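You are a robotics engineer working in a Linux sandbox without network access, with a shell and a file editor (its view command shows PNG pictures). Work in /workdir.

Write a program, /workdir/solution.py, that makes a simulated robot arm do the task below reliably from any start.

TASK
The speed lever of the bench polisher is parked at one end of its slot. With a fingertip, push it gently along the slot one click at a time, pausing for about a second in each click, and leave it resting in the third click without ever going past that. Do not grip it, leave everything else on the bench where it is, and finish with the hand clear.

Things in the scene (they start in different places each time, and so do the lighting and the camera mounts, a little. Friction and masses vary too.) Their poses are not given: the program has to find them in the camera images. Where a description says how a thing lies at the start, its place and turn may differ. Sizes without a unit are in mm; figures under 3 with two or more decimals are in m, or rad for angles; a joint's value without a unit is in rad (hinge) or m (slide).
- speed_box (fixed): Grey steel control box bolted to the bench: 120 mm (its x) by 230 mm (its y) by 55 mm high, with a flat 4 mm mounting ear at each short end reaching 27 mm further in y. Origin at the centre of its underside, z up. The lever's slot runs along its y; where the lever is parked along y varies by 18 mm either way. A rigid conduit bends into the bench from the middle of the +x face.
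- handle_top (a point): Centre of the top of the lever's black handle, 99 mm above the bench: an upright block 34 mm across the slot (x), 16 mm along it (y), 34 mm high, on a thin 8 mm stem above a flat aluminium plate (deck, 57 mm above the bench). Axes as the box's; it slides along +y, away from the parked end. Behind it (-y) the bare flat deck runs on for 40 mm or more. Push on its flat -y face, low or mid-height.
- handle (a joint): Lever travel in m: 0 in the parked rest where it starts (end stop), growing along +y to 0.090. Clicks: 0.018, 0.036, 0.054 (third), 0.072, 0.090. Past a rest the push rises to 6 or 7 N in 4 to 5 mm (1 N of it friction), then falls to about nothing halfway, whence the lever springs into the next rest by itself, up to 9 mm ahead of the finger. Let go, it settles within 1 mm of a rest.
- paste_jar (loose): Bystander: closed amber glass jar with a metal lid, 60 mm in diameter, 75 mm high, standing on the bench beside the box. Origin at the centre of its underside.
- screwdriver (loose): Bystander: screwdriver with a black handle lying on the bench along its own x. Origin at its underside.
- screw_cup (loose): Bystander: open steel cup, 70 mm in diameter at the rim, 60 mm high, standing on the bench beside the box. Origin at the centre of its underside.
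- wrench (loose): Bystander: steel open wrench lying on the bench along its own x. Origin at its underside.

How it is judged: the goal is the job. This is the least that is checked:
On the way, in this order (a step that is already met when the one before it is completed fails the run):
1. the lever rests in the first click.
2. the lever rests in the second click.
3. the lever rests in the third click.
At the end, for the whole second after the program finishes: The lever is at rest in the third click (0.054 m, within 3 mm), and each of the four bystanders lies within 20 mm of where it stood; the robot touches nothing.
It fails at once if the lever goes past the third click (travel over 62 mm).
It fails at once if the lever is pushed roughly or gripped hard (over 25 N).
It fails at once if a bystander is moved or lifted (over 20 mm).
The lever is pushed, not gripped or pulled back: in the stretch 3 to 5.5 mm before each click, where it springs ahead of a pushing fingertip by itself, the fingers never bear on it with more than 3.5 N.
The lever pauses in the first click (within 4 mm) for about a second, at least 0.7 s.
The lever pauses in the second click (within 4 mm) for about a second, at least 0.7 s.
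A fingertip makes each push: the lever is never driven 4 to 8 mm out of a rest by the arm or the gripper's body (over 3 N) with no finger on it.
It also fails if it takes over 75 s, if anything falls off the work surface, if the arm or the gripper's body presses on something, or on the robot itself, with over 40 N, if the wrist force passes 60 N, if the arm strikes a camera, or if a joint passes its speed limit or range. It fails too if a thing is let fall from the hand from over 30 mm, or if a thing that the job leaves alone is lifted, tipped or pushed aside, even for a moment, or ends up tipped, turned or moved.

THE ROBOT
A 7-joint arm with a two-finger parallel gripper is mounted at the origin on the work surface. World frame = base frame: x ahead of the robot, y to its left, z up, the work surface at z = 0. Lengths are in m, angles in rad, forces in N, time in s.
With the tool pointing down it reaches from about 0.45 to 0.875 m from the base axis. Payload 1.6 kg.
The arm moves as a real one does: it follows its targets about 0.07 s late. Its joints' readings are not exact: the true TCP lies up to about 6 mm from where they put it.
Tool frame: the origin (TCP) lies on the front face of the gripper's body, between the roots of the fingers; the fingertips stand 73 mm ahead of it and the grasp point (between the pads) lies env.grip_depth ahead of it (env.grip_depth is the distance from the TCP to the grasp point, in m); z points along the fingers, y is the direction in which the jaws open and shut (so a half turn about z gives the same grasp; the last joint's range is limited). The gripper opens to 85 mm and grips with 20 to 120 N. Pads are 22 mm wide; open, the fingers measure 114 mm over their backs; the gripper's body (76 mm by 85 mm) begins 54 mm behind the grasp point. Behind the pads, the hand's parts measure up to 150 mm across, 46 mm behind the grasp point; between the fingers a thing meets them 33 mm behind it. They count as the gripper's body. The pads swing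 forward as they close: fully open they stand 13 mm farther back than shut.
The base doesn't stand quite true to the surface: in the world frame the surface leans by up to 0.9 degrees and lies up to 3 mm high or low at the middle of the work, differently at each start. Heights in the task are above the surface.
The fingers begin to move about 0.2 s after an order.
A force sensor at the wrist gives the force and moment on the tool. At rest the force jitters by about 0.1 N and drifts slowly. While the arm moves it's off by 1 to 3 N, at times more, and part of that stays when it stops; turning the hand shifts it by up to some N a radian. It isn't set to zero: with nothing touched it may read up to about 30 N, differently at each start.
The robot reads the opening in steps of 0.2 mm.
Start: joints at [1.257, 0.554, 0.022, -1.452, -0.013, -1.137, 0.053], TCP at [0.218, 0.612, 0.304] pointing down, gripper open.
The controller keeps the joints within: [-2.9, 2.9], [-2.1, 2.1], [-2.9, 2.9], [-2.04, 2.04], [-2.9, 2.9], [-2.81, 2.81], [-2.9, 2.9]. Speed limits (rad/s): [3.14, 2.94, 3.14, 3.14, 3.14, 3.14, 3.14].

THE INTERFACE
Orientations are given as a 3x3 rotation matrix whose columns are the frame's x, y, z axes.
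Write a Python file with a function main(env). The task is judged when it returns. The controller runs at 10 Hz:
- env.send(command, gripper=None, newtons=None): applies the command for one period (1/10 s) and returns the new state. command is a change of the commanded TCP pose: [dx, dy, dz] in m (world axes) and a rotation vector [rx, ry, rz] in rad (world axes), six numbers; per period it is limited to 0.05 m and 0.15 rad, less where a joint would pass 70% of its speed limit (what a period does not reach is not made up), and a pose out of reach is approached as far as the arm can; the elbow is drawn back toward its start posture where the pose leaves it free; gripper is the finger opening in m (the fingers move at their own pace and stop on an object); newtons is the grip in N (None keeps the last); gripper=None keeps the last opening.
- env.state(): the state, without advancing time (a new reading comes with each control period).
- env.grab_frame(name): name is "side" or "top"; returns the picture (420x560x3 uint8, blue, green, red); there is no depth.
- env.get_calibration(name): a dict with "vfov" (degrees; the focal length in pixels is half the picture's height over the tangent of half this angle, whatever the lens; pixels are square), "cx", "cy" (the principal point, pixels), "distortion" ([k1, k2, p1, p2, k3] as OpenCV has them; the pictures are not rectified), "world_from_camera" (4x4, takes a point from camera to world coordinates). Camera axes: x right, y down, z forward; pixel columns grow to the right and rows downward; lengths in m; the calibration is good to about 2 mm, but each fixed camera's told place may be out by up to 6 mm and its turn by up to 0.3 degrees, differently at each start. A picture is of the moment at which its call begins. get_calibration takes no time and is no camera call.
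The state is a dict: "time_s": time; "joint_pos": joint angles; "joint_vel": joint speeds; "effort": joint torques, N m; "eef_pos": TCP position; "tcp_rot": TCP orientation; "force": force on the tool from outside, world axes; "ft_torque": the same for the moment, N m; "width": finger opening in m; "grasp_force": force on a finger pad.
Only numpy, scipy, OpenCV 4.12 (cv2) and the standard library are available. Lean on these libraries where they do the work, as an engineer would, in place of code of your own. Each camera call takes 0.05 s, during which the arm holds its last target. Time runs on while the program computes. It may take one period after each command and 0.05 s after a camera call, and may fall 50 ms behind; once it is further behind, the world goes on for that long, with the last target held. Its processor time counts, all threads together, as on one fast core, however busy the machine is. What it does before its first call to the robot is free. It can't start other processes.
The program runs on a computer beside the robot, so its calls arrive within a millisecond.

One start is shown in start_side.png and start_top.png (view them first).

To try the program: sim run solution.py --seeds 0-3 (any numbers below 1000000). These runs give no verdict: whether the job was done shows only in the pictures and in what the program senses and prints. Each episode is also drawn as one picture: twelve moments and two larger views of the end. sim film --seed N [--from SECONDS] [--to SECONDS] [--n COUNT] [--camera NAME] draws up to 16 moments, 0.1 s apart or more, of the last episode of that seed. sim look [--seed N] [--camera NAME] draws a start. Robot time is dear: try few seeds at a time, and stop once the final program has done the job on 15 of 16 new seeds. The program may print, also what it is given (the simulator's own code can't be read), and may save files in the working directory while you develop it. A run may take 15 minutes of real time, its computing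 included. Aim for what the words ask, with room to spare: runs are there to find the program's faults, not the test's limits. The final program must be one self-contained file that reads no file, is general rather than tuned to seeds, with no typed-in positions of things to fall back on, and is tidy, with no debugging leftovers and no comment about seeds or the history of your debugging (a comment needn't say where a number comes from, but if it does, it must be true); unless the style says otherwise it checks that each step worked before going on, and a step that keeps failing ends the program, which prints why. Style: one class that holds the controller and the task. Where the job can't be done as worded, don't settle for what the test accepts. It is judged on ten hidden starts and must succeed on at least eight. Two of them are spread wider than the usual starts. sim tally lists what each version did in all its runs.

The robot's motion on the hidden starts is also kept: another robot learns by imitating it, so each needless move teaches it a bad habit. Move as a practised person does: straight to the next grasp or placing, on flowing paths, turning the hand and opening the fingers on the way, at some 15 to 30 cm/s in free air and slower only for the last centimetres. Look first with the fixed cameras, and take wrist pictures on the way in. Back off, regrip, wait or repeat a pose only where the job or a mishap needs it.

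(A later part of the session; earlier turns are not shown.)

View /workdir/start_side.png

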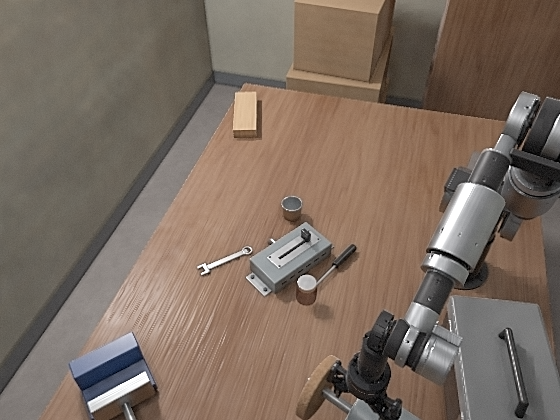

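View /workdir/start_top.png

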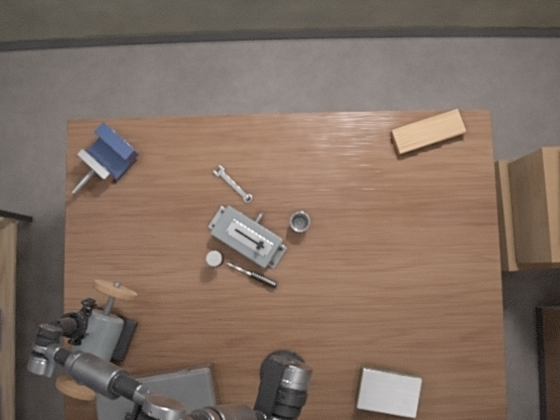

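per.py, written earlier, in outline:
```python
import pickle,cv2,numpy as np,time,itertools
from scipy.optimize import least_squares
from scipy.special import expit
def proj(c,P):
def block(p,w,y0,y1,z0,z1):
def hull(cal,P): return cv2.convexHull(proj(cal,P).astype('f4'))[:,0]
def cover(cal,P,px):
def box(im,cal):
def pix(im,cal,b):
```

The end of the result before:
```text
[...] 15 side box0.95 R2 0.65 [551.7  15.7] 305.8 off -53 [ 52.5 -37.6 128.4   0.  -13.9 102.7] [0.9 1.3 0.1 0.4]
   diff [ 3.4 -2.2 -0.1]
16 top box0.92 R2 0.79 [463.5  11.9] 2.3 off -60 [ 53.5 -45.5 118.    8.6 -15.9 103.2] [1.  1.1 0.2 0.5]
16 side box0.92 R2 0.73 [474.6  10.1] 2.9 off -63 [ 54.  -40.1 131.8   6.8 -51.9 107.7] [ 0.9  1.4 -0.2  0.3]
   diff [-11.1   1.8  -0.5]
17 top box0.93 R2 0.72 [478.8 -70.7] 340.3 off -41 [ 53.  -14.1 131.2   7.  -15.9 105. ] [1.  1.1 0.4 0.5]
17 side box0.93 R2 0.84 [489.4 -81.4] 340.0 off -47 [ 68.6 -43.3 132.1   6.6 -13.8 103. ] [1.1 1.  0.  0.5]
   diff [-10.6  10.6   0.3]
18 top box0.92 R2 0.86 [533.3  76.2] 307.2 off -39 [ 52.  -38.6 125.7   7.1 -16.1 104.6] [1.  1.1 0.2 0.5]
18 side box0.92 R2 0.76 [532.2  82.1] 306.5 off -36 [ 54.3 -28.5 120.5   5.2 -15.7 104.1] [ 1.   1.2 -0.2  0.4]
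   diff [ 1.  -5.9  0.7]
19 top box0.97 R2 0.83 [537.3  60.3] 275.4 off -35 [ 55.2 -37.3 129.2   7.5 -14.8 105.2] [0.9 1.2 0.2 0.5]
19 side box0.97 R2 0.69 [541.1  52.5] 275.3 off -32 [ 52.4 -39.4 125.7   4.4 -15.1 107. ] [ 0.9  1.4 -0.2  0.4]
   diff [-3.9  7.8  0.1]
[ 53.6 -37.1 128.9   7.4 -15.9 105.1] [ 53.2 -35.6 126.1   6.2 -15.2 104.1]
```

```bash
cd /workdir; cat > pol.py <<'E'
from per import *
d=pickle.load(open('data/s3.pkl','rb'))
a=cv2.resize(d['top'][0][240:420,10:200],None,fx=4,fy=4,interpolation=cv2.INTER_CUBIC)
b=cv2.resize(d['side'][0][240:420,260:450],None,fx=4,fy=4,interpolation=cv2.INTER_CUBIC)
cv2.imwrite('pics/a.png',np.hstack([a,b]))
E
python3 pol.py; ls; sim tally
```

View /workdir/pics/a.png

```text
cap.py
crop.py
data
m.py
per.py
pics
pol.py
start_side.png
start_top.png
version 1, cap.py: 4 runs, on seeds 0-3; peak wrist force 0 N, highest fall 0 mm, largest shift of a thing to be left alone 0 mm
version 2, cap.py: 16 runs, on seeds 4-19; peak wrist force 0 N, highest fall 0 mm, largest shift of a thing to be left alone 0 mm
The program as it stands hasn't run.
```

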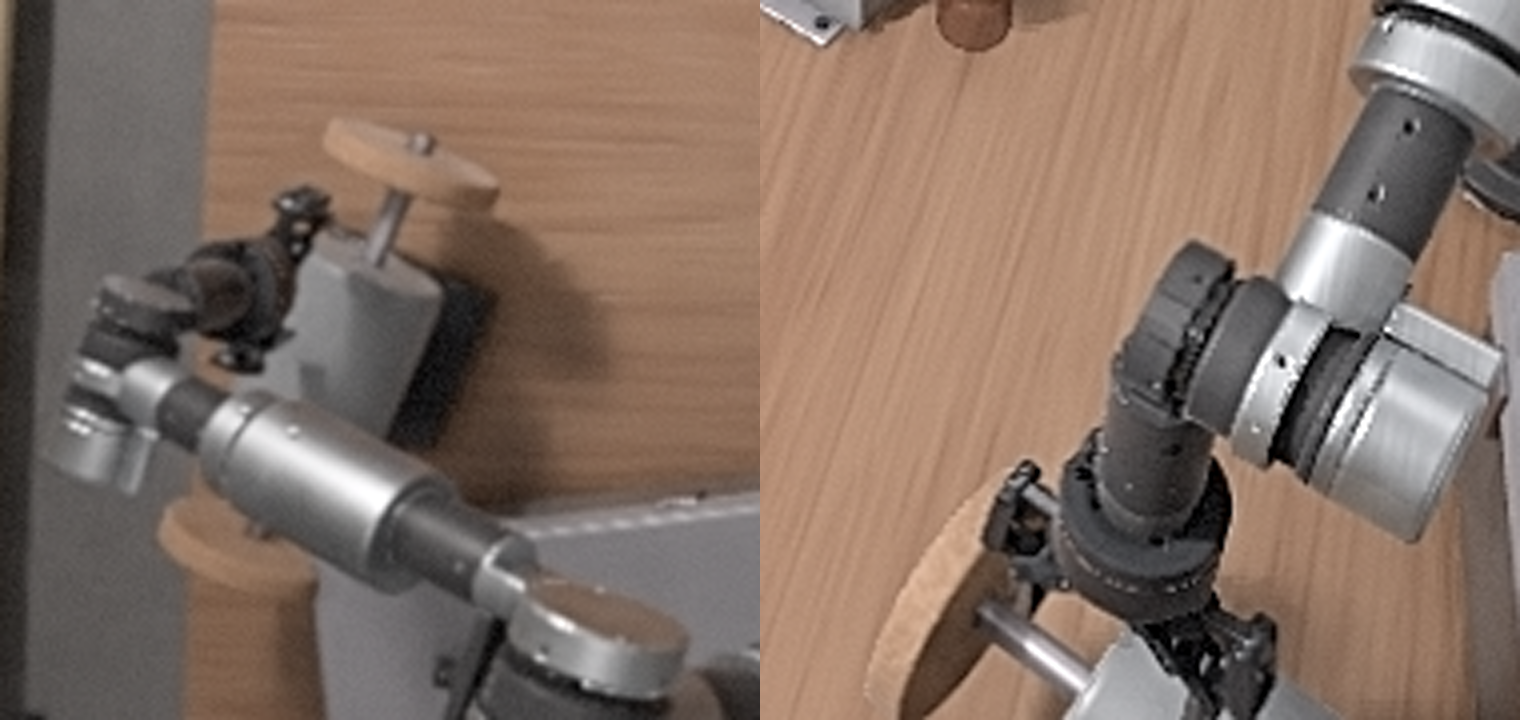

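```bash
cd /workdir; python3 -c "
from per import *
d=pickle.load(open('data/s3.pkl','rb'))
r=least_squares(lambda P:np.r_[proj(d['top_cal'],P)[0]-[111.5,283],proj(d['side_cal'],P)[0]-[314.5,391.3]],[.3,.5,.1]);print(r.x,r.fun)"
cat > solution.py <<'E'
"""Push the polisher's speed lever to its third click with one fingertip.

Both fixed cameras locate the lever. The shut hand comes down behind the
handle, feels each click with the wrist force sensor, and lifts away.

A pose is (x, y, yaw) on the bench. The lever's pose has its origin under the
parked handle and its +y along the slot. Units are m, rad, N and s.
"""
from itertools import product

import cv2
import numpy as np
from scipy.interpolate import BPoly
from scipy.optimize import least_squares
from scipy.spatial.transform import Rotation
from scipy.special import expit

# Blocks as (x range, y range, z range): BOX_* about the box, the rest about the lever.
DECK_Z = 0.057
BOX_TOP = ((-0.060, 0.060), (-0.115, 0.115), (0.055,))
BOX_MIDDLE = ((-0.045, 0.045), (-0.105, 0.105), (0.055,))
DECK = ((-0.027, 0.027), (-0.040, 0.128), (DECK_Z,))
SLOT = ((-0.004, 0.004), (-0.015, 0.105), (DECK_Z,))
HANDLE = ((-0.017, 0.017), (-0.008, 0.008), (0.065, 0.099))

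MIN_BOX_SCORE = 0.5
MIN_LEVER_SCORE = 0.35
MAX_VIEW_GAP = 0.035
MAX_VIEW_TWIST = 0.1
EDGE_BLUR_PX = 0.4
LOOKS = 3

PERIOD = 0.1
UP = np.array([0.0, 0.0, 1.0])
FINGER_LENGTH = 0.073
FINGER_THICKNESS = 0.008
TIP_HEIGHT = 0.074
STANDOFF = 0.022          # gap behind the handle, to cover camera and arm errors

FREE_SPEED = 0.28
FREE_ACCELERATION = 0.5
SEEK_SPEED = 0.020
PUSH_SPEED = 0.012

CLICKS = 3
CLICK_PITCH = 0.018
TOUCH_FORCE = 2.5
JAM_FORCE = 15.0
PAUSE = 0.7


class StepFailed(Exception):
    """A step did not have the expected result."""


class LeverTask:
    def __init__(self, env):
        self.env = env
        self.cameras = {name: env.get_calibration(name) for name in ("top", "side")}
        self.state = env.state()
        self.target = np.array(self.state["eef_pos"])
        self.force_zero = np.array(self.state["force"])
        self.along = None

    # ---- Vision

    @staticmethod
    def slot_direction(yaw):
        return np.array([-np.sin(yaw), np.cos(yaw), 0.0])

    def project(self, camera, points):
        """Pixels of world points."""
        cal = self.cameras[camera]
        focal = 210 / np.tan(np.radians(cal["vfov"]) / 2)
        matrix = np.array([[focal, 0, cal["cx"]], [0, focal, cal["cy"]], [0, 0, 1]])
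        mount = cal["world_from_camera"]
        local = (points.reshape(-1, 3) - mount[:3, 3]) @ mount[:3, :3]
        return cv2.projectPoints(local, np.zeros(3), np.zeros(3), matrix, cal["distortion"])[0][:, 0]

    def outline(self, camera, block, pose):
        """Convex outline, in pixels, of a block placed at a pose."""
        corners = Rotation.from_rotvec(pose[2] * UP).apply(list(product(*block)))
        pixels = self.project(camera, corners + [pose[0], pose[1], 0.0])
        return pixels[cv2.convexHull(pixels.astype(np.float32), returnPoints=False)[:, 0]]

    def coverage(self, camera, block, pose, pixels):
        """Share of each pixel that a block covers, with soft edges."""
        outline = self.outline(camera, block, pose)
        edges = np.roll(outline, -1, axis=0) - outline
        inward = edges[:, ::-1] * [-1, 1] / np.linalg.norm(edges, axis=1, keepdims=True)
        depth = pixels @ inward.T - (inward * outline).sum(axis=1)
        return expit(depth / EDGE_BLUR_PX).prod(axis=1)

    def find_box(self, picture):
        """Pose, up to a half turn, of the box-sized grey rectangle in the top picture."""
        cell = 0.005
        x, y = np.meshgrid(np.arange(0.15, 1.05, cell), np.arange(-0.7, 0.7, cell))
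        plane = np.dstack([x, y, np.full_like(x, BOX_TOP[2][0])])
        lookup = self.project("top", plane).reshape(*x.shape, 2).astype(np.float32)
        plan = cv2.remap(picture, lookup, None, cv2.INTER_LINEAR)
        saturation = cv2.cvtColor(plan, cv2.COLOR_BGR2HSV)[..., 1]
        grey = (saturation < 0.5 * np.median(saturation)).astype(np.float32)

        u, v = np.meshgrid(*[np.arange(-36, 37) * cell] * 2)
        half_width, half_length = BOX_TOP[0][1], BOX_TOP[1][1]
        matches = []
        for yaw in np.radians(np.arange(0, 180, 5)):
            across = np.abs(u * np.cos(yaw) + v * np.sin(yaw))
            along = np.abs(v * np.cos(yaw) - u * np.sin(yaw))
            inside = (across < half_width) & (along < half_length)
            with_ears = (across < half_width) & (along < half_length + 0.027)
            around = (across < half_width + 0.02) & (along < half_length + 0.047) & ~with_ears
            response = cv2.filter2D(grey, -1, inside / inside.sum() - around / around.sum())
            _, score, _, (column, row) = cv2.minMaxLoc(response)
            matches.append((score, x[row, column], y[row, column], yaw))
        score, *pose = max(matches)
        if score < MIN_BOX_SCORE:
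            raise StepFailed(f"no speed box in the top picture (score {score:.2f})")
        return np.array(pose)

    def fit_lever(self, camera, picture, box, guesses):
        """Lever pose whose drawn deck, slot and handle best explain the box's top."""
        mask = np.zeros(picture.shape[:2], np.uint8)
        cv2.fillConvexPoly(mask, self.outline(camera, BOX_MIDDLE, box).round().astype(np.int32), 1)
        pixels = np.argwhere(mask)[:, ::-1].astype(float)
        seen = cv2.cvtColor(picture, cv2.COLOR_BGR2GRAY)[mask > 0].astype(float)

        def misfit(pose):
            layers = np.ones((len(seen), 1))
            for block in (DECK, SLOT, HANDLE):
                cover = self.coverage(camera, block, pose, pixels)[:, None]
                layers = np.hstack([layers * (1 - cover), cover])
            shades = np.linalg.lstsq(layers, seen, rcond=None)[0]
            return layers @ shades - seen

        guess = min(guesses, key=lambda pose: np.linalg.norm(misfit(pose)))
        fit = least_squares(misfit, guess, x_scale=[0.001, 0.001, 0.02], ftol=1e-4, max_nfev=20)
        score = (seen.var() - fit.fun.var()) / (seen.var() + 1.0)
        if score < MIN_LEVER_SCORE:
            raise StepFailed(f"no lever in the {camera} picture (score {score:.2f})")
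        return fit.x

    def fuse(self, poses):
        """Pose on the deck's plane that lies nearest to every camera's line of sight."""
        rows, values = [], []
        for camera, pose in poses.items():
            sight = np.append(pose[:2], DECK_Z) - self.cameras[camera]["world_from_camera"][:3, 3]
            off_sight = (np.eye(3) - np.outer(sight, sight) / (sight @ sight))[:, :2]
            rows.append(off_sight)
            values.append(off_sight @ pose[:2])
        place = np.linalg.lstsq(np.vstack(rows), np.hstack(values), rcond=None)[0]
        return np.append(place, np.mean([pose[2] for pose in poses.values()]))

    def look(self):
        """Lever pose from one picture of each camera."""
        top_picture, side_picture = self.env.grab_frame("top"), self.env.grab_frame("side")
        box = self.find_box(top_picture)
        either_end = [np.append(box[:2], yaw) - back * self.slot_direction(yaw)
                      for yaw in (box[2], box[2] + np.pi) for back in np.arange(0.01, 0.085, 0.006)]
        top = self.fit_lever("top", top_picture, box, either_end)
        nearby = [top + [dx, dy, 0.0] for dx, dy in product(np.arange(-4, 5) * 0.006, repeat=2)]
        side = self.fit_lever("side", side_picture, box, nearby)
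        if np.linalg.norm(top[:2] - side[:2]) > MAX_VIEW_GAP or abs(top[2] - side[2]) > MAX_VIEW_TWIST:
            raise StepFailed("the two cameras disagree on where the lever is")
        return self.fuse({"top": top, "side": side})

    def locate_lever(self):
        for _ in range(LOOKS - 1):
            try:
                return self.look()
            except StepFailed as reason:
                print(f"Looking again: {reason}")
        return self.look()

    # ---- Motion

    def step(self, shift=(0.0, 0.0, 0.0), turn=(0.0, 0.0, 0.0)):
        """One control period, with the fingers shut or shutting."""
        self.state = self.env.send(np.r_[shift, turn], gripper=0.0, newtons=20.0)
        self.target = self.target + shift

    def load(self):
        return self.state["force"] - self.force_zero

    def resistance(self):
        return -self.load() @ self.along

    def progress(self):
        return self.state["eef_pos"] @ self.along

    def glide(self, controls, turn=(0.0, 0.0, 0.0), end_speed=0.0):
        """Follow a Bezier curve from the present target, turning the hand on the way."""
        curve = BPoly(np.array([self.target, *controls])[:, None], [0, 1])
        knots = np.linspace(0, 1, 1001)
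        pieces = np.linalg.norm(np.diff(curve(knots), axis=0), axis=1)
        gone = np.cumsum(pieces) - pieces / 2
        rising = np.sqrt(2 * FREE_ACCELERATION * gone)
        falling = np.sqrt(end_speed ** 2 + FREE_ACCELERATION * (pieces.sum() - gone))
        times = np.r_[0, np.cumsum(pieces / np.minimum(np.minimum(rising, falling), FREE_SPEED))]
        phase = np.linspace(0, 1, int(np.ceil(times[-1] / PERIOD)) + 1)
        points = curve(np.interp(phase * times[-1], times, knots))
        turned = (1 - np.cos(np.pi * np.minimum(phase / 0.8, 1))) / 2
        for point, share in zip(points[1:], np.diff(turned)):
            self.step(point - self.target, share * np.asarray(turn))

    # ---- Task

    def approach(self, lever):
        self.along = self.slot_direction(lever[2])
        behind = HANDLE[1][1] + FINGER_THICKNESS + STANDOFF
        goal = np.append(lever[:2], TIP_HEIGHT + FINGER_LENGTH) - behind * self.along
        start = self.target

        # The back of either finger will do: take the one that suits the base's swing.
        swing = np.arctan2(goal[1], goal[0]) - np.arctan2(start[1], start[0])
        easy = Rotation.from_rotvec(swing / 2 * UP).apply(self.state["tcp_rot"][:, 1])
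        jaws = self.along if easy @ self.along > 0 else -self.along
        hand = np.column_stack([np.cross(jaws, -UP), jaws, -UP])
        turn = Rotation.from_matrix(hand @ self.state["tcp_rot"].T).as_rotvec()

        # Level over the polisher, bowed away from the base, then straight down.
        middle = (start + goal)[:2] / 2
        radius = (np.linalg.norm(start[:2]) + np.linalg.norm(goal[:2])) / 2
        bow = np.append(middle * radius ** 2 / (middle @ middle), start[2])
        self.glide([bow, np.append(goal[:2], start[2]), goal + 0.07 * UP, goal], turn)

    def run(self):
        self.approach(self.locate_lever())
        for _ in range(2):
            self.step()
        self.force_zero = self.state["force"]
        for click in range(CLICKS):
            for _ in range(25):
                self.step(SEEK_SPEED * PERIOD * self.along)
                if self.resistance() > TOUCH_FORCE:
                    break
            touch = self.progress()
            while self.resistance() > 1.5 and self.progress() < touch + 0.011 and self.resistance() < JAM_FORCE:
                self.step(PUSH_SPEED * PERIOD * self.along)
            for _ in range(7):
                self.step()
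        self.glide([self.target - 0.01 * self.along + 0.02 * UP, self.target - 0.015 * self.along + 0.09 * UP])


def main(env):
    try:
        LeverTask(env).run()
    except StepFailed as reason:
        print(f"Stopped: {reason}")
E
cat > wrap.txt <<'E'

_main = main
def main(env):
    import pickle, time
    log=[]; pics=[]
    class Spy:
        def __getattr__(s,n): return getattr(env,n)
        def send(s,c,**k):
            st=env.send(c,**k); log.append((np.array(c),st)); return st
        def grab_frame(s,n):
            p=env.grab_frame(n); pics.append((n,p)); return p
    got={}
    ll=LeverTask.locate_lever
    def spy(self): got['lever']=ll(self); return got['lever']
    LeverTask.locate_lever=spy
    s0=env.state()
    _main(Spy())
    d=dict(log=log,pics=pics,s0=s0,end={n:env.grab_frame(n) for n in('top','side')},cal={n:env.get_calibration(n) for n in('top','side')},**got)
    fn='data/c_%d.pkl'%time.time_ns(); pickle.dump(d,open(fn,'wb')); print(fn)
E
cat > dev.sh <<'E'
cat solution.py wrap.txt > dev.py
sim run dev.py --seeds $1 | awk '/^seed/{s=$2+0} /data\/c_/{system("mv "$1" data/r"s".pkl");next} {print}'
E
cat > show.py <<'E'
import pickle,sys,numpy as np
np.set_printoptions(precision=1,suppress=True,linewidth=200,floatmode='fixed',sign=' ')
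d=pickle.load(open(f'data/r{sys.argv[1]}.pkl','rb'));x,y,a=d['lever'];R=np.array([[np.cos(a),np.sin(a),0],[-np.sin(a),np.cos(a),0],[0,0,1]])
t=d['s0']['eef_pos'].copy();o=np.array([x,y,.073])
for c,s in d['log']:
    t+=c[:3];print('%.2f'%s['time_s'],R@(t-o)*1e3,R@(s['eef_pos']-o)*1e3,R@(s['force']-d['s0']['force']),'%.1f %.1f'%(s['width']*1e3,s['grasp_force']))
print(s['joint_pos'],s['tcp_rot']*100)
E
bash dev.sh 0; python3 show.py 0
```

```text
[0.30089224 0.55683312 0.14548488] [ 0.04097353  0.34612713 -0.22765773 -0.02563866]
seed 0: ran (13.04 s, 0.14 s of it while the program computed)
  peaks (forces smoothed over 0.04 s; joint_speed as a share of its limit): {'wrist_N': 9.73, 'joint_speed': 0.2}
  printed:
seed 0 drawn, picture: /workdir/pics/film_21_0.png
1 run
0.34 [-744.8 -305.4  230.5] [-746.3 -308.3  230.5] [-0.5 -0.6  0.3] 85.3 0.0
0.44 [-740.8 -297.6  230.5] [-744.0 -303.5  230.6] [-0.0 -0.7  0.4] 85.3 0.0
0.54 [-734.2 -285.5  230.5] [-739.2 -293.7  231.0] [-0.5 -1.0 -1.2] 73.2 0.0
0.64 [-724.8 -269.2  230.5] [-731.4 -279.0  231.2] [-1.5 -0.7  0.3] 59.0 0.0
0.74 [-712.0 -249.2  230.5] [-720.4 -260.9  231.1] [-0.0 -2.1 -0.2] 44.0 0.0
0.84 [-696.0 -226.6  230.4] [-706.3 -239.6  231.1] [ 0.2 -0.7 -0.0] 28.3 0.0
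0.94 [-678.6 -204.7  230.4] [-689.4 -216.8  231.0] [ 0.8 -1.0 -0.9] 12.4 0.0
1.04 [-660.0 -183.9  230.3] [-671.2 -195.1  230.9] [-0.9  0.1  0.6] 0.2 0.0
1.14 [-640.3 -164.1  230.1] [-652.0 -174.6  230.8] [-1.0 -0.1  0.1] 0.0 0.0
1.24 [-619.4 -145.5  229.9] [-631.7 -155.3  230.6] [-1.2 -1.2 -0.3] 0.0 0.0
1.34 [-597.4 -128.2  229.6] [-610.4 -137.3  230.4] [-1.0 -1.0 -1.6] 0.0 0.0
1.44 [-574.6 -112.1  229.2] [-588.0 -120.5  230.1] [ 0.8 -0.8 -0.4] 0.0 0.0
1.54 [-550.8  -97.3  228.7] [-564.7 -104.9  229.7] [-1.4 -1.1 -0.2] 0.0 0.0
1.64 [-526.3  -83.9  228.1] [-540.7  -90.7  229.1] [-0.4 -0.4  1.8] 0.0 0.0
1.74 [-501.2  -71.7  227.3] [-515.9  -77.8  228.5] [-0.8 -0.7  0.3] 0.0 0.0
1.84 [-475.4  -60.8  226.4] [-490.4  -66.2  227.7] [-0.4 -0.9 -0.3] 0.0 0.0
1.94 [-449.2  -51.2  225.3] [-464.5  -55.9  226.7] [-0.2  0.1 -0.4] 0.0 0.0
2.04 [-422.6  -42.8  224.0] [-438.1  -46.8  225.6] [-0.5 -0.4 -0.3] 0.0 0.0
2.14 [-395.6  -35.5  222.5] [-411.3  -38.8  224.2] [-1.5 -2.3  0.3] 0.0 0.0
2.24 [-368.4  -29.4  220.8] [-384.2  -32.1  222.6] [ 0.3 -1.4  0.3] 0.0 0.0
2.34 [-341.0  -24.3  218.8] [-356.8  -26.5  220.8] [-1.2 -1.2 -0.0] 0.0 0.0
2.44 [-313.4  -20.3  216.4] [-329.3  -21.9  218.7] [-1.4 -1.9 -1.0] 0.0 0.0
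2.54 [-285.7  -17.3  213.8] [-301.7  -18.3  216.2] [-0.3 -3.8  0.2] 0.0 0.0
2.64 [-258.0  -15.3  210.7] [-274.0  -15.7  213.4] [-0.3 -2.2 -0.4] 0.0 0.0
2.74 [-230.3  -14.1  207.1] [-246.3  -14.0  210.2] [-1.5 -1.6 -1.6] 0.0 0.0
2.84 [-202.7  -13.8  203.0] [-218.6  -13.3  206.5] [-0.1 -2.4  0.1] 0.0 0.0
2.94 [-175.1  -14.4  198.3] [-191.0  -13.3  202.9] [-1.0 -1.3 -0.2] 0.0 0.0
3.04 [-147.7  -15.7  192.7] [-163.5  -14.2  198.3] [-0.3 -2.7  1.2] 0.0 0.0
3.14 [-120.7  -17.9  186.1] [-136.2  -15.8  192.4] [-0.4 -2.5  0.3] 0.0 0.0
3.24 [-94.0 -20.7 178.2] [-109.3  -18.3  185.3] [ 0.2 -2.1  0.5] 0.0 0.0
3.34 [-69.4 -24.1 168.9] [-83.3 -21.4 176.8] [ 0.9 -2.5 -0.4] 0.0 0.0
3.44 [-48.1 -27.6 158.4] [-59.7 -24.9 166.9] [ 0.0 -2.8  0.9] 0.0 0.0
3.54 [-30.4 -30.9 146.6] [-39.7 -28.4 155.9] [ 0.4 -2.2 -1.4] 0.0 0.0
3.64 [-16.8 -33.8 133.5] [-23.6 -31.6 143.5] [ 0.3 -3.5 -1.1] 0.0 0.0
3.74 [ -7.8 -35.9 119.8] [-11.9 -34.4 129.5] [ 0.6 -3.1 -0.1] 0.0 0.0
3.84 [ -2.9 -37.2 106.7] [ -4.5 -36.6 115.1] [ 0.1 -2.4  0.2] 0.0 0.0
3.94 [ -0.9 -37.8  95.4] [ -1.3 -37.7 102.0] [-0.7 -3.2 -1.1] 0.0 0.0
4.04 [ -0.2 -37.9  86.3] [ -0.7 -37.9  91.3] [-0.3 -2.8  0.3] 0.0 0.0
4.14 [ -0.0 -38.0  79.7] [ -0.7 -37.8  83.4] [ 0.7 -3.0 -0.6] 0.0 0.0
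4.24 [ -0.0 -38.0  75.6] [ -0.7 -37.8  78.0] [ 0.0 -2.7  0.3] 0.0 0.0
4.34 [  0.0 -38.0  74.0] [ -0.7 -37.7  75.1] [-0.1 -2.9 -0.5] 0.0 0.0
4.44 [  0.0 -38.0  74.0] [ -0.6 -37.7  74.4] [-0.2 -2.7 -0.2] 0.0 0.0
4.54 [  0.0 -38.0  74.0] [ -0.5 -37.7  74.4] [-0.2 -3.0 -0.2] 0.0 0.0
4.64 [  0.0 -36.0  74.0] [ -0.6 -37.4  74.4] [-0.1 -2.8 -0.2] 0.0 0.0
4.74 [ -0.0 -34.0  74.0] [ -0.6 -35.3  74.6] [-0.0 -2.9  0.1] 0.0 0.0
4.84 [ -0.0 -32.0  74.0] [ -0.6 -33.1  74.4] [-0.3 -2.8  0.1] 0.0 0.0
4.94 [ -0.0 -30.0  74.0] [ -0.4 -31.0  74.3] [-0.3 -2.5  0.2] 0.0 0.0
5.04 [ -0.0 -28.0  74.0] [ -0.3 -29.0  74.3] [ 0.2 -3.1 -0.3] 0.0 0.0
5.14 [ -0.0 -26.0  74.0] [ -0.2 -27.0  74.3] [-0.1 -3.4 -0.8] 0.0 0.0
5.24 [ -0.0 -24.0  74.0] [ -0.2 -25.0  74.4] [ 0.2 -2.9  0.2] 0.0 0.0
5.34 [ -0.0 -22.0  74.0] [ -0.2 -23.0  74.4] [-0.2 -2.8  0.0] 0.0 0.0
5.44 [ -0.0 -20.0  74.0] [ -0.2 -21.0  74.4] [-0.3 -3.2  0.3] 0.0 0.0
5.54 [ -0.0 -18.0  74.0] [ -0.1 -19.5  74.3] [-0.3 -5.2  2.3] -0.0 1.2
5.64 [ -0.0 -16.0  74.0] [ -0.1 -18.0  74.4] [-0.7 -8.0  3.9] -0.0 2.5
5.74 [ -0.0 -14.8  74.0] [ -0.1 -16.6  74.3] [-0.5 -8.9  6.3] -0.0 3.3
5.84 [  0.0 -13.6  74.0] [ -0.1 -15.6  74.4] [-0.2 -9.4  5.7] -0.0 3.5
5.94 [  0.0 -12.4  74.0] [ -0.2 -14.5  74.4] [-0.2 -9.3  5.2] -0.0 3.4
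6.04 [  0.0 -11.2  74.0] [ -0.2 -12.9  74.4] [ 0.4 -7.4  3.6] -0.0 2.5
6.14 [  0.0 -10.0  74.0] [ -0.4 -10.6  74.5] [-0.1 -3.3 -0.0] -0.0 0.1
6.24 [  0.0 -10.0  74.0] [-1.0 -9.1 74.3] [-0.6 -2.8 -0.2] 0.0 0.0
6.34 [  0.0 -10.0  74.0] [-0.9 -9.1 74.3] [-0.2 -2.6 -0.1] 0.0 0.0
6.44 [  0.0 -10.0  74.0] [-0.6 -9.1 74.3] [-0.4 -2.9 -0.2] 0.0 0.0
6.54 [  0.0 -10.0  74.0] [-0.4 -9.2 74.3] [-0.3 -2.8 -0.0] 0.0 0.0
6.64 [  0.0 -10.0  74.0] [-0.4 -9.1 74.3] [-0.1 -2.6  0.1] 0.0 0.0
6.74 [  0.0 -10.0  74.0] [-0.3 -9.4 74.1] [-0.4 -2.8 -0.0] 0.0 0.0
6.84 [  0.0 -10.0  74.0] [-0.3 -9.6 74.0] [-0.4 -2.8 -0.1] 0.0 0.0
6.94 [ 0.0 -8.0 74.0] [-0.4 -9.6 74.0] [-0.4 -3.1 -0.3] 0.0 0.0
7.04 [ 0.0 -6.0 74.0] [-0.4 -7.4 75.0] [-0.2 -2.8  0.2] 0.0 0.0
7.14 [ 0.0 -4.0 74.0] [-0.4 -5.0 75.1] [-0.4 -2.8  0.6] 0.0 0.0
7.24 [ 0.0 -2.0 74.0] [-0.4 -3.0 74.7] [-0.6 -2.5 -0.4] 0.0 0.0
7.34 [  0.0   0.0  74.0] [-0.4 -1.5 74.4] [-0.2 -5.1  2.6] -0.0 1.3
7.44 [  0.0   2.0  74.0] [-0.4  0.1 74.4] [-1.1 -8.1  4.4] -0.0 2.6
7.54 [  0.0   3.2  74.0] [-0.4  1.5 74.4] [-2.2 -8.9  7.0] -0.0 3.3
7.64 [  0.0   4.4  74.0] [-0.3  2.4 74.4] [-1.8 -9.6  6.6] -0.0 3.6
7.74 [  0.0   5.6  74.0] [-0.3  3.6 74.4] [-1.9 -9.5  6.3] -0.0 3.4
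7.84 [  0.0   6.8  74.0] [-0.3  5.2 74.4] [-1.5 -7.2  4.6] -0.0 2.4
7.94 [  0.0   8.0  74.0] [-0.4  7.4 74.5] [-0.6 -2.8  0.3] -0.0 0.0
8.04 [  0.0   8.0  74.0] [-0.5  8.7 74.3] [-0.5 -2.8 -0.1] 0.0 0.0
8.14 [  0.0   8.0  74.0] [-0.4  8.7 74.3] [-0.2 -2.9  0.2] 0.0 0.0
8.24 [  0.0   8.0  74.0] [-0.3  8.6 74.3] [-0.3 -2.8  0.2] 0.0 0.0
8.34 [  0.0   8.0  74.0] [-0.3  8.7 74.2] [-0.4 -2.9  0.3] 0.0 0.0
8.44 [  0.0   8.0  74.0] [-0.3  8.7 74.2] [-0.4 -3.0  0.1] 0.0 0.0
8.54 [  0.0   8.0  74.0] [-0.3  8.7 74.2] [-0.3 -2.6  0.2] 0.0 0.0
8.64 [  0.0   8.0  74.0] [-0.3  8.4 74.0] [-0.0 -3.0 -0.1] 0.0 0.0
8.74 [  0.0  10.0  74.0] [-0.4  8.5 74.1] [-0.1 -3.0 -0.0] 0.0 0.0
8.84 [  0.0  12.0  74.0] [-0.4 10.7 75.0] [-0.3 -3.0 -0.1] 0.0 0.0
8.94 [  0.0  14.0  74.0] [-0.4 13.0 75.0] [ 0.0 -3.0 -0.1] 0.0 0.0
9.04 [  0.0  16.0  74.0] [-0.4 15.0 74.6] [-0.1 -3.1  0.3] 0.0 0.0
9.14 [  0.0  18.0  74.0] [-0.4 16.6 74.4] [-0.6 -5.5  3.0] -0.0 1.4
9.24 [  0.0  19.2  74.0] [-0.4 17.9 74.4] [-1.0 -7.6  4.9] -0.0 2.4
9.34 [  0.0  20.4  74.0] [-0.4 18.8 74.4] [-1.5 -8.6  5.5] -0.0 3.0
9.44 [  0.0  21.6  74.0] [-0.3 19.7 74.4] [-1.8 -9.7  6.7] -0.0 3.4
9.54 [  0.0  22.8  74.0] [-0.3 20.8 74.4] [-1.7 -9.6  6.0] -0.0 3.6
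9.64 [  0.0  24.0  74.0] [-0.3 22.1 74.4] [-1.1 -8.5  5.7] -0.0 3.2
9.74 [  0.0  25.2  74.0] [-0.4 23.9 74.5] [-1.0 -6.2  2.8] -0.0 1.6
9.84 [  0.0  26.4  74.0] [-0.4 26.2 74.5] [-0.1 -2.7  0.4] -0.0 0.0
9.94 [  0.0  26.4  74.0] [-0.4 27.2 74.3] [-0.3 -2.6 -0.1] 0.0 0.0
10.04 [  0.0  26.4  74.0] [-0.3 27.2 74.2] [-0.2 -3.0  0.2] 0.0 0.0
10.14 [  0.0  26.4  74.0] [-0.3 27.1 74.2] [-0.3 -3.0  0.1] 0.0 0.0
10.24 [  0.0  26.4  74.0] [-0.3 27.0 74.2] [-0.1 -2.8  0.3] 0.0 0.0
10.34 [  0.0  26.4  74.0] [-0.3 27.0 74.2] [-0.1 -2.8  0.1] 0.0 0.0
10.44 [  0.0  26.4  74.0] [-0.3 27.0 74.2] [-0.3 -2.8  0.3] 0.0 0.0
10.54 [  0.0  26.4  74.0] [-0.3 27.0 74.1] [-0.1 -2.6  0.2] 0.0 0.0
10.64 [  0.0  25.4  76.2] [-0.4 26.2 74.5] [ 0.5 -2.8 -0.2] 0.0 0.0
10.74 [  0.0  23.0  82.6] [-0.6 24.4 78.0] [ 0.4 -2.5 -0.1] 0.0 0.0
10.84 [  0.0  20.2  93.4] [-1.1 21.9 86.5] [ 0.3 -3.0 -1.2] 0.0 0.0
10.94 [   0.0   17.3  108.5] [-1.2 19.2 99.9] [ 0.4 -2.2 -0.7] 0.0 0.0
11.04 [   0.0   15.3  123.0] [ -0.8  16.0 115.5] [ 0.3 -2.5  0.4] 0.0 0.0
11.14 [   0.0   13.9  135.3] [ -0.5  14.6 130.1] [-0.2 -3.8  0.5] 0.0 0.0
11.24 [   0.0   12.9  145.4] [ -0.4  13.6 141.3] [-0.7 -2.8 -0.0] 0.0 0.0
11.34 [   0.0   12.2  153.4] [ -0.4  12.8 149.9] [-0.4 -2.9 -0.3] 0.0 0.0
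11.44 [   0.0   11.8  159.1] [ -0.5  12.2 156.4] [ 0.3 -2.8 -0.9] 0.0 0.0
11.54 [   0.0   11.5  162.6] [ -0.4  11.8 161.1] [ 0.1 -2.7 -0.5] 0.0 0.0
11.64 [   0.0   11.4  164.0] [ -0.3  11.6 163.7] [ 0.0 -3.0  0.7] 0.0 0.0
[-0.1  0.6 -0.0 -1.6  0.0 -1.0 -1.8] [[  -9.2   99.6    0.0]
 [  99.6    9.2    0.1]
 [   0.1    0.0 -100.0]]
```

View /workdir/pics/film_21_0.png

```bash
cd /workdir; sim film --seed 0 --from 5.4 --to 6.6 --n 4 --camera side; sim film --help
```

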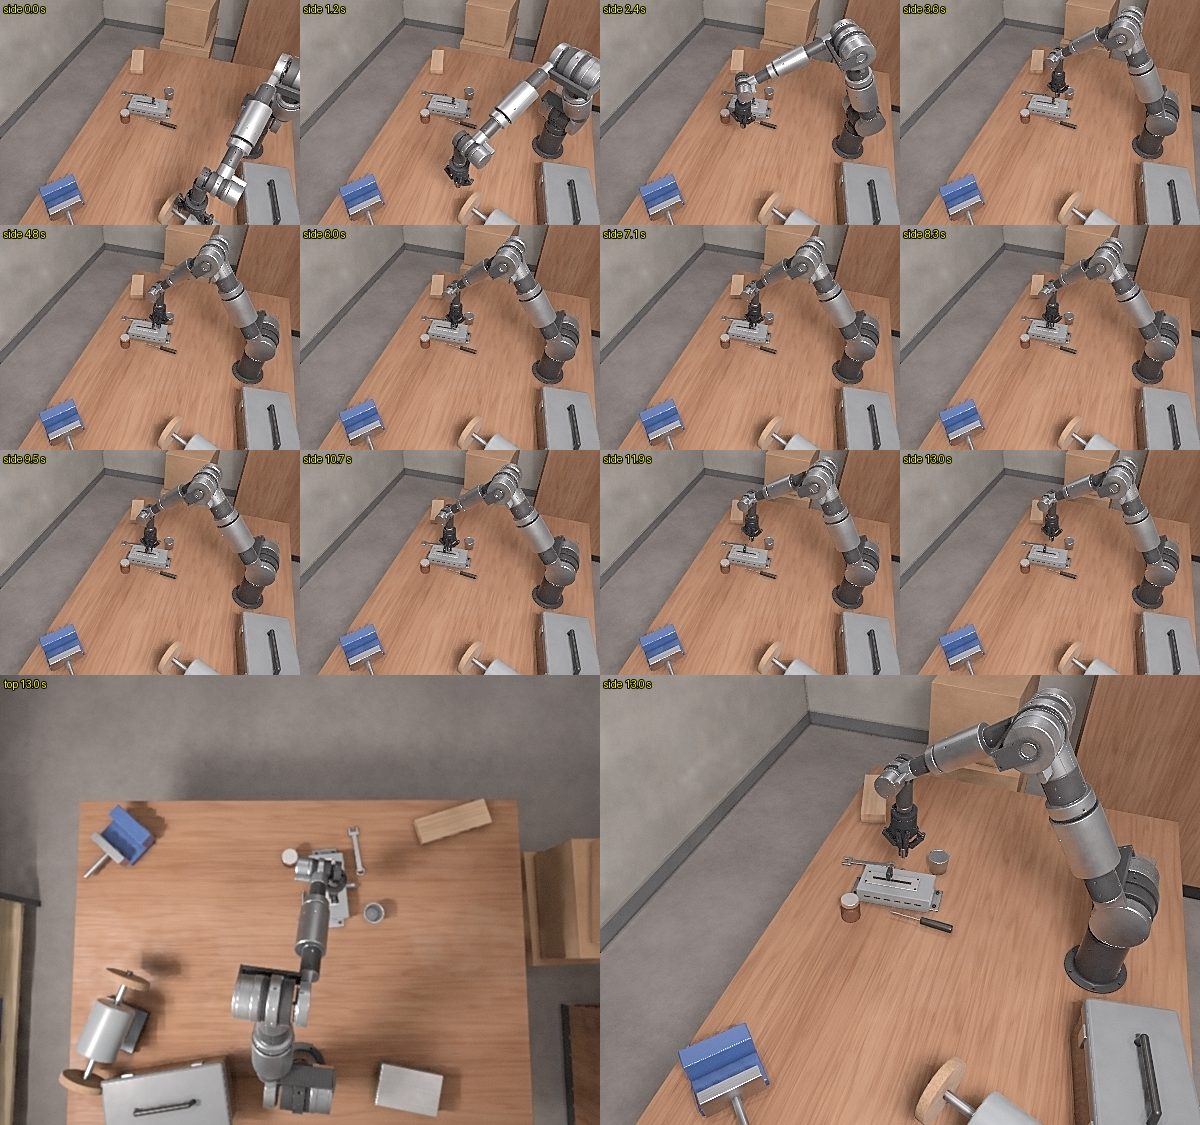

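```text
picture: /workdir/pics/part_0_0.png
usage: sim film [-h] [--seed SEED] [--from START] [--to STOP] [--n N]
                [--camera CAMERA]

options:
  -h, --help       show this help message and exit
  --seed SEED
  --from START
  --to STOP
  --n N
  --camera CAMERA
```

```bash
cd /workdir; cp data/r0.pkl data/r1000.pkl
python3 - <<'E'
s=open('solution.py').read()
s=s.replace('''        # The back of either finger will do: take the one that suits the base's swing.''','''        # The fingers' backs slope, so push with a flat side: whichever suits the base's swing.''')
s=s.replace('''["tcp_rot"][:, 1])
        jaws = self.along if easy @ self.along > 0 else -self.along
        hand = np.column_stack([np.cross(jaws, -UP), jaws, -UP])''','''["tcp_rot"][:, 0])
        side = self.along if easy @ self.along > 0 else -self.along
        hand = np.column_stack([side, np.cross(side, UP), -UP])''')
s=s.replace("FINGER_THICKNESS = 0.008","FINGER_HALF_WIDTH = 0.011").replace("FINGER_THICKNESS","FINGER_HALF_WIDTH")
s=s.replace('''        self.glide([bow, np.append(goal[:2], start[2]), goal + 0.07 * UP, goal], turn)''','''        rise = start + 0.15 * (bow - start) + 0.07 * UP
        self.glide([rise, bow + 0.04 * UP, np.append(goal[:2], start[2]), goal + 0.07 * UP, goal], turn)''').replace("Level over the polisher","Up over the polisher's wheel")
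open('solution.py','w').write(s)
E
cat > arm.py <<'E'
import pickle,sys,numpy as np
np.set_printoptions(precision=2,suppress=True,linewidth=200)
for k in sys.argv[1:]:
  d=pickle.load(open(f'data/r{k}.pkl','rb'));x,y,a=d['lever'];R=np.array([[np.cos(a),np.sin(a),0],[-np.sin(a),np.cos(a),0],[0,0,1]])
  z=min(s['eef_pos'][2] for c,s in d['log']);S=[s for c,s in d['log'] if s['eef_pos'][2]<z+.002]
  F=np.array([R@s['force'] for s in S]);M=np.array([R@s['ft_torque'] for s in S]);F-=np.median(F,0);M-=np.median(M,0)
  i=F[:,1]<-4;print(k,F[i].mean(0),M[i].mean(0),'arm %.0f'%(1e3*M[i,0].sum()/F[i,1].sum()))
E
bash dev.sh 0; python3 show.py 0 | sed -n '1,14p;38,105p'; python3 arm.py 1000 0
```

```text
seed 0: ran (13.54 s, 0.14 s of it while the program computed)
  peaks (forces smoothed over 0.04 s; joint_speed as a share of its limit): {'wrist_N': 9.7, 'joint_speed': 0.15}
  printed:
seed 0 drawn, picture: /workdir/pics/film_22_0.png
1 run
0.34 [-745.6 -306.9  232.6] [-746.4 -308.9  230.9] [-0.4 -0.4 -0.0] 85.3 0.0
0.44 [-742.7 -301.3  237.2] [-745.1 -306.1  233.9] [-0.0 -0.6  0.1] 85.3 0.0
0.54 [-737.5 -291.4  243.1] [-741.5 -298.4  239.7] [-0.5 -0.8 -1.3] 73.2 0.0
0.64 [-729.3 -277.3  249.3] [-734.8 -286.0  246.2] [-1.5 -0.5  0.3] 59.0 0.0
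0.74 [-717.6 -259.2  255.0] [-725.0 -269.6  252.4] [ 0.1 -1.8 -0.2] 44.0 0.0
0.84 [-702.1 -238.1  259.8] [-711.5 -249.8  257.7] [ 0.4 -0.1  0.0] 28.3 0.0
0.94 [-684.7 -217.2  263.2] [-694.9 -228.1  262.1] [ 1.1 -0.2 -0.9] 12.4 0.0
1.04 [-666.0 -197.3  265.4] [-677.2 -206.9  265.8] [-0.6  1.3  0.8] 0.2 0.0
1.14 [-646.1 -178.5  266.7] [-657.8 -187.4  267.7] [-0.6  1.4  0.2] 0.0 0.0
1.24 [-625.1 -160.8  267.3] [-637.0 -169.3  268.6] [-0.5  0.5 -0.2] 0.0 0.0
1.34 [-603.3 -144.2  267.3] [-615.6 -152.1  269.0] [-0.3  1.0 -1.6] 0.0 0.0
1.44 [-580.6 -128.8  266.8] [-593.4 -136.1  268.8] [ 1.8  1.6 -0.4] 0.0 0.0
1.54 [-557.2 -114.5  265.8] [-570.4 -121.2  268.0] [-0.4  1.7 -0.1] 0.0 0.0
1.64 [-533.2 -101.4  264.3] [-546.7 -107.4  266.8] [ 0.9  2.8  1.9] 0.0 0.0
4.04 [ -1.0 -40.7  94.7] [ -1.6 -40.3 101.7] [ 5.1  4.4  0.4] 0.0 0.0
4.14 [ -0.2 -40.9  86.0] [ -0.7 -40.7  91.2] [ 6.2  4.3 -0.6] 0.0 0.0
4.24 [ -0.0 -41.0  79.6] [ -0.7 -40.7  83.3] [ 5.4  4.6  0.4] 0.0 0.0
4.34 [ -0.0 -41.0  75.6] [ -1.0 -40.7  78.0] [ 5.1  4.2 -0.6] 0.0 0.0
4.44 [ -0.0 -41.0  74.0] [ -0.9 -40.7  75.1] [ 5.1  4.5 -0.2] 0.0 0.0
4.54 [ -0.0 -41.0  74.0] [ -0.7 -40.7  74.3] [ 4.9  4.5 -0.1] 0.0 0.0
4.64 [ -0.0 -41.0  74.0] [ -0.5 -40.8  73.9] [ 5.2  4.7 -0.0] 0.0 0.0
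4.74 [ -0.0 -39.0  74.0] [ -0.5 -40.6  73.7] [ 5.1  3.9 -0.1] 0.0 0.0
4.84 [ -0.0 -37.0  74.0] [ -0.5 -38.4  74.5] [ 4.9  4.4  0.1] 0.0 0.0
4.94 [ -0.0 -35.0  74.0] [ -0.4 -35.9  75.0] [ 4.9  4.8  0.4] 0.0 0.0
5.04 [ -0.0 -33.0  74.0] [ -0.4 -33.9  74.8] [ 5.4  4.1 -0.2] 0.0 0.0
5.14 [ -0.0 -31.0  74.0] [ -0.4 -31.9  74.5] [ 5.2  3.8 -0.8] 0.0 0.0
5.24 [ -0.0 -29.0  74.0] [ -0.4 -29.9  74.4] [ 5.4  4.4  0.2] 0.0 0.0
5.34 [ -0.0 -27.0  74.0] [ -0.4 -27.9  74.4] [ 5.1  4.4  0.1] 0.0 0.0
5.44 [ -0.0 -25.0  74.0] [ -0.4 -25.9  74.4] [ 4.9  4.1  0.2] 0.0 0.0
5.54 [ -0.0 -23.0  74.0] [ -0.4 -23.9  74.4] [ 5.2  4.5 -0.0] 0.0 0.0
5.64 [ -0.0 -21.0  74.0] [ -0.4 -21.9  74.4] [ 5.0  4.1 -0.1] 0.0 0.0
5.74 [ -0.0 -19.0  74.0] [ -0.4 -19.9  74.4] [ 5.2  4.8  0.3] 0.0 0.0
5.84 [ -0.0 -17.0  74.0] [ -0.4 -17.9  74.4] [ 5.3  4.8 -0.2] 0.0 0.0
5.94 [ -0.0 -15.0  74.0] [ -0.3 -16.5  74.4] [ 4.5  1.9  2.8] -0.0 1.4
6.04 [ -0.0 -13.8  74.0] [ -0.3 -15.2  74.4] [ 4.2 -0.2  5.2] -0.0 2.4
6.14 [ -0.0 -12.6  74.0] [ -0.3 -14.2  74.4] [ 4.0 -1.7  5.4] -0.0 3.0
6.24 [  0.0 -11.4  74.0] [ -0.3 -13.3  74.4] [ 3.6 -2.6  5.9] -0.0 3.4
6.34 [  0.0 -10.2  74.0] [ -0.3 -12.3  74.4] [ 3.9 -2.5  6.1] -0.0 3.5
6.44 [ 0.0 -9.0 74.0] [ -0.3 -10.9  74.4] [ 3.8 -1.8  5.0] -0.0 3.0
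6.54 [ 0.0 -7.8 74.0] [-0.3 -9.0 74.4] [ 4.9  1.4  2.1] -0.0 1.3
6.64 [ 0.0 -6.6 74.0] [-0.4 -6.7 74.5] [ 5.2  4.7  0.2] 0.0 0.0
6.74 [ 0.0 -6.6 74.0] [-0.5 -5.8 74.3] [ 4.7  4.2 -0.1] 0.0 0.0
6.84 [ 0.0 -6.6 74.0] [-0.3 -5.6 74.2] [ 4.8  4.3 -0.1] 0.0 0.0
6.94 [ 0.0 -6.6 74.0] [-0.2 -5.6 74.0] [ 4.8  4.4 -0.1] 0.0 0.0
7.04 [ 0.0 -6.6 74.0] [-0.3 -6.0 73.8] [ 4.8  4.4  0.1] 0.0 0.0
7.14 [ 0.0 -6.6 74.0] [-0.3 -6.2 74.0] [ 4.9  4.4  0.2] 0.0 0.0
7.24 [ 0.0 -6.6 74.0] [-0.4 -6.3 74.3] [ 4.7  4.6 -0.2] 0.0 0.0
7.34 [ 0.0 -6.6 74.0] [-0.4 -6.4 74.4] [ 5.0  4.5 -0.1] 0.0 0.0
7.44 [ 0.0 -4.6 74.0] [-0.4 -6.1 74.4] [ 4.6  3.9 -0.5] 0.0 0.0
7.54 [ 0.0 -2.6 74.0] [-0.4 -3.8 75.1] [ 4.3  4.8  0.1] 0.0 0.0
7.64 [ 0.0 -0.6 74.0] [-0.4 -1.5 75.1] [ 4.9  4.5 -0.1] 0.0 0.0
7.74 [  0.0   1.4  74.0] [-0.4  0.4 74.7] [ 4.8  3.9  0.1] 0.0 0.1
7.84 [  0.0   3.4  74.0] [-0.3  1.8 74.5] [ 4.4  1.4  3.6] -0.0 1.7
7.94 [  0.0   4.6  74.0] [-0.3  3.1 74.4] [ 3.8 -0.9  5.9] -0.0 2.7
8.04 [  0.0   5.8  74.0] [-0.3  4.0 74.4] [ 3.8 -2.0  6.0] -0.0 3.2
8.14 [  0.0   7.0  74.0] [-0.3  4.9 74.4] [ 3.9 -2.6  6.7] -0.0 3.5
8.24 [  0.0   8.2  74.0] [-0.2  6.1 74.5] [ 3.8 -2.4  6.7] -0.0 3.4
8.34 [  0.0   9.4  74.0] [-0.3  7.6 74.5] [ 4.1 -1.2  5.6] -0.0 2.6
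8.44 [  0.0  10.6  74.0] [-0.3  9.7 74.5] [ 5.1  2.9  0.8] -0.0 0.5
8.54 [  0.0  11.8  74.0] [-0.5 11.8 74.4] [ 4.9  4.7 -0.0] 0.0 0.0
8.64 [  0.0  11.8  74.0] [-0.5 12.6 74.2] [ 5.2  4.2 -0.2] 0.0 0.0
8.74 [  0.0  11.8  74.0] [-0.3 12.6 74.2] [ 5.1  4.4  0.2] 0.0 0.0
8.84 [  0.0  11.8  74.0] [-0.2 12.7 74.1] [ 5.0  4.5  0.0] 0.0 0.0
8.94 [  0.0  11.8  74.0] [-0.2 12.7 74.0] [ 5.2  4.5 -0.1] 0.0 0.0
9.04 [  0.0  11.8  74.0] [-0.3 12.4 73.9] [ 5.0  4.3  0.1] 0.0 0.0
9.14 [  0.0  11.8  74.0] [-0.3 12.2 74.1] [ 4.9  4.4  0.2] 0.0 0.0
9.24 [  0.0  11.8  74.0] [-0.3 12.2 74.3] [ 5.0  4.3 -0.0] 0.0 0.0
9.34 [  0.0  13.8  74.0] [-0.5 12.1 74.4] [ 4.9  4.3 -0.3] 0.0 0.0
9.44 [  0.0  15.8  74.0] [-0.5 14.3 75.2] [ 4.8  4.2  0.8] 0.0 0.0
9.54 [  0.0  17.8  74.0] [-0.4 16.7 75.1] [ 5.1  4.6 -0.5] 0.0 0.0
9.64 [  0.0  19.8  74.0] [-0.4 18.6 74.7] [ 5.5  3.7  1.7] -0.0 0.7
9.74 [  0.0  21.8  74.0] [-0.3 20.0 74.5] [ 4.4  0.3  4.0] -0.0 1.9
9.84 [  0.0  23.0  74.0] [-0.3 21.5 74.5] [ 4.1 -1.2  6.7] -0.0 2.9
9.94 [  0.0  24.2  74.0] [-0.3 22.3 74.5] [ 3.7 -2.2  6.4] -0.0 3.3
10.04 [  0.0  25.4  74.0] [-0.3 23.3 74.5] [ 3.6 -2.8  6.7] -0.0 3.5
10.14 [  0.0  26.6  74.0] [-0.3 24.6 74.5] [ 3.4 -2.1  6.1] -0.0 3.3
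10.24 [  0.0  27.8  74.0] [-0.3 26.3 74.5] [ 3.9  0.0  4.3] -0.0 2.0
10.34 [  0.0  29.0  74.0] [-0.4 28.5 74.5] [ 5.2  4.5 -0.2] -0.0 0.0
10.44 [  0.0  29.0  74.0] [-0.5 29.6 74.3] [ 4.7  4.5  0.2] 0.0 0.0
10.54 [  0.0  29.0  74.0] [-0.4 29.7 74.2] [ 5.0  4.7  0.1] 0.0 0.0
10.64 [  0.0  29.0  74.0] [-0.3 29.7 74.2] [ 5.1  4.2 -0.1] 0.0 0.0
10.74 [  0.0  29.0  74.0] [-0.3 29.8 74.1] [ 5.1  4.5  0.1] 0.0 0.0
1000 [-0.8  -5.73  5.3 ] [-0.93  0.13 -0.01] arm 162
0 [-1.03 -5.88  5.7 ] [-0.95  0.15 -0.02] arm 162
```

```bash
cd /workdir; cat > kin.py <<'E'
import pickle,numpy as np
S=[s for k in(0,1000) for c,s in pickle.load(open(f'data/r{k}.pkl','rb'))['log']]
q=np.array([s['joint_pos'] for s in S]);P=np.array([s['eef_pos'] for s in S]);print(q.min(0),q.max(0))
w=P[:,2]+1j*np.hypot(P[:,0],P[:,1])
A=lambda a,b:np.stack([np.ones_like(a),np.exp(1j*a),np.exp(1j*(a-b))],-1)
k=np.linalg.lstsq(A(q[:,1],q[:,3]),w,rcond=None)[0];print(k,abs(A(q[:,1],q[:,3])@k-w).max())
a=np.linspace(-.5,1.5,2000);W=A(a,-2.04+0*a)@k
for z in(.15,.2,.24,.3,.34):print(z,W.imag[np.argmin(abs(W.real-z))])
E
python3 kin.py
```

```text
[-0.11020823  0.45479695 -0.2617173  -1.80472789 -0.01291951 -1.19659939
 -1.84648449] [ 1.25685933  0.70596709  0.02248916 -1.42302742  0.16451885 -0.71513917
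  0.05247106]
[0.01104349-0.02598938j 0.5974029 -0.00704826j 0.42335069+0.04353349j] 0.016389371355637606
0.15 0.462415715260315
0.2 0.4453214896814539
0.24 0.4273251193629825
0.3 0.3915036442227963
0.34 0.3608650154665233
```

```bash
cd /workdir; cat > kin.py <<'E'
import pickle,numpy as np,itertools
from scipy.spatial.transform import Rotation as Ro
np.set_printoptions(precision=4,suppress=True)
S=[s for k in(0,1000) for c,s in pickle.load(open(f'data/r{k}.pkl','rb'))['log']]
q=np.array([s['joint_pos'] for s in S]);P=np.array([s['eef_pos'] for s in S]);Z=np.array([s['tcp_rot'][:,2] for s in S])
R=Ro.identity(len(q));Rs=[]
for i,(ax,sg) in enumerate(zip('zyzyzyz',(1,1,1,-1,1,-1,1))):R=R*Ro.from_euler(ax,sg*q[:,i:i+1]);Rs.append(R.as_matrix())
print(abs(Rs[-1][:,:,2]-Z).max())
A=np.stack([Rs[0][:,:,2],Rs[2][:,:,2],Rs[3][:,:,2],Rs[5][:,:,2]],-1).reshape(-1,4)
k=np.linalg.lstsq(A,P.ravel(),rcond=None)[0];print(k,abs(A@k-P.ravel()).max())
D=np.sqrt(k[1]**2+k[2]**2+2*k[1]*k[2]*np.cos(2.04));print(D,np.sqrt(D*D-(.15+k[3]-k[0])**2))
E
python3 kin.py
```

```text
6.025995674674434e-16
[-4.5939  0.4367  0.468  -4.7347] 0.03117839131291711
0.4742729528033983 0.4741832136790075
```

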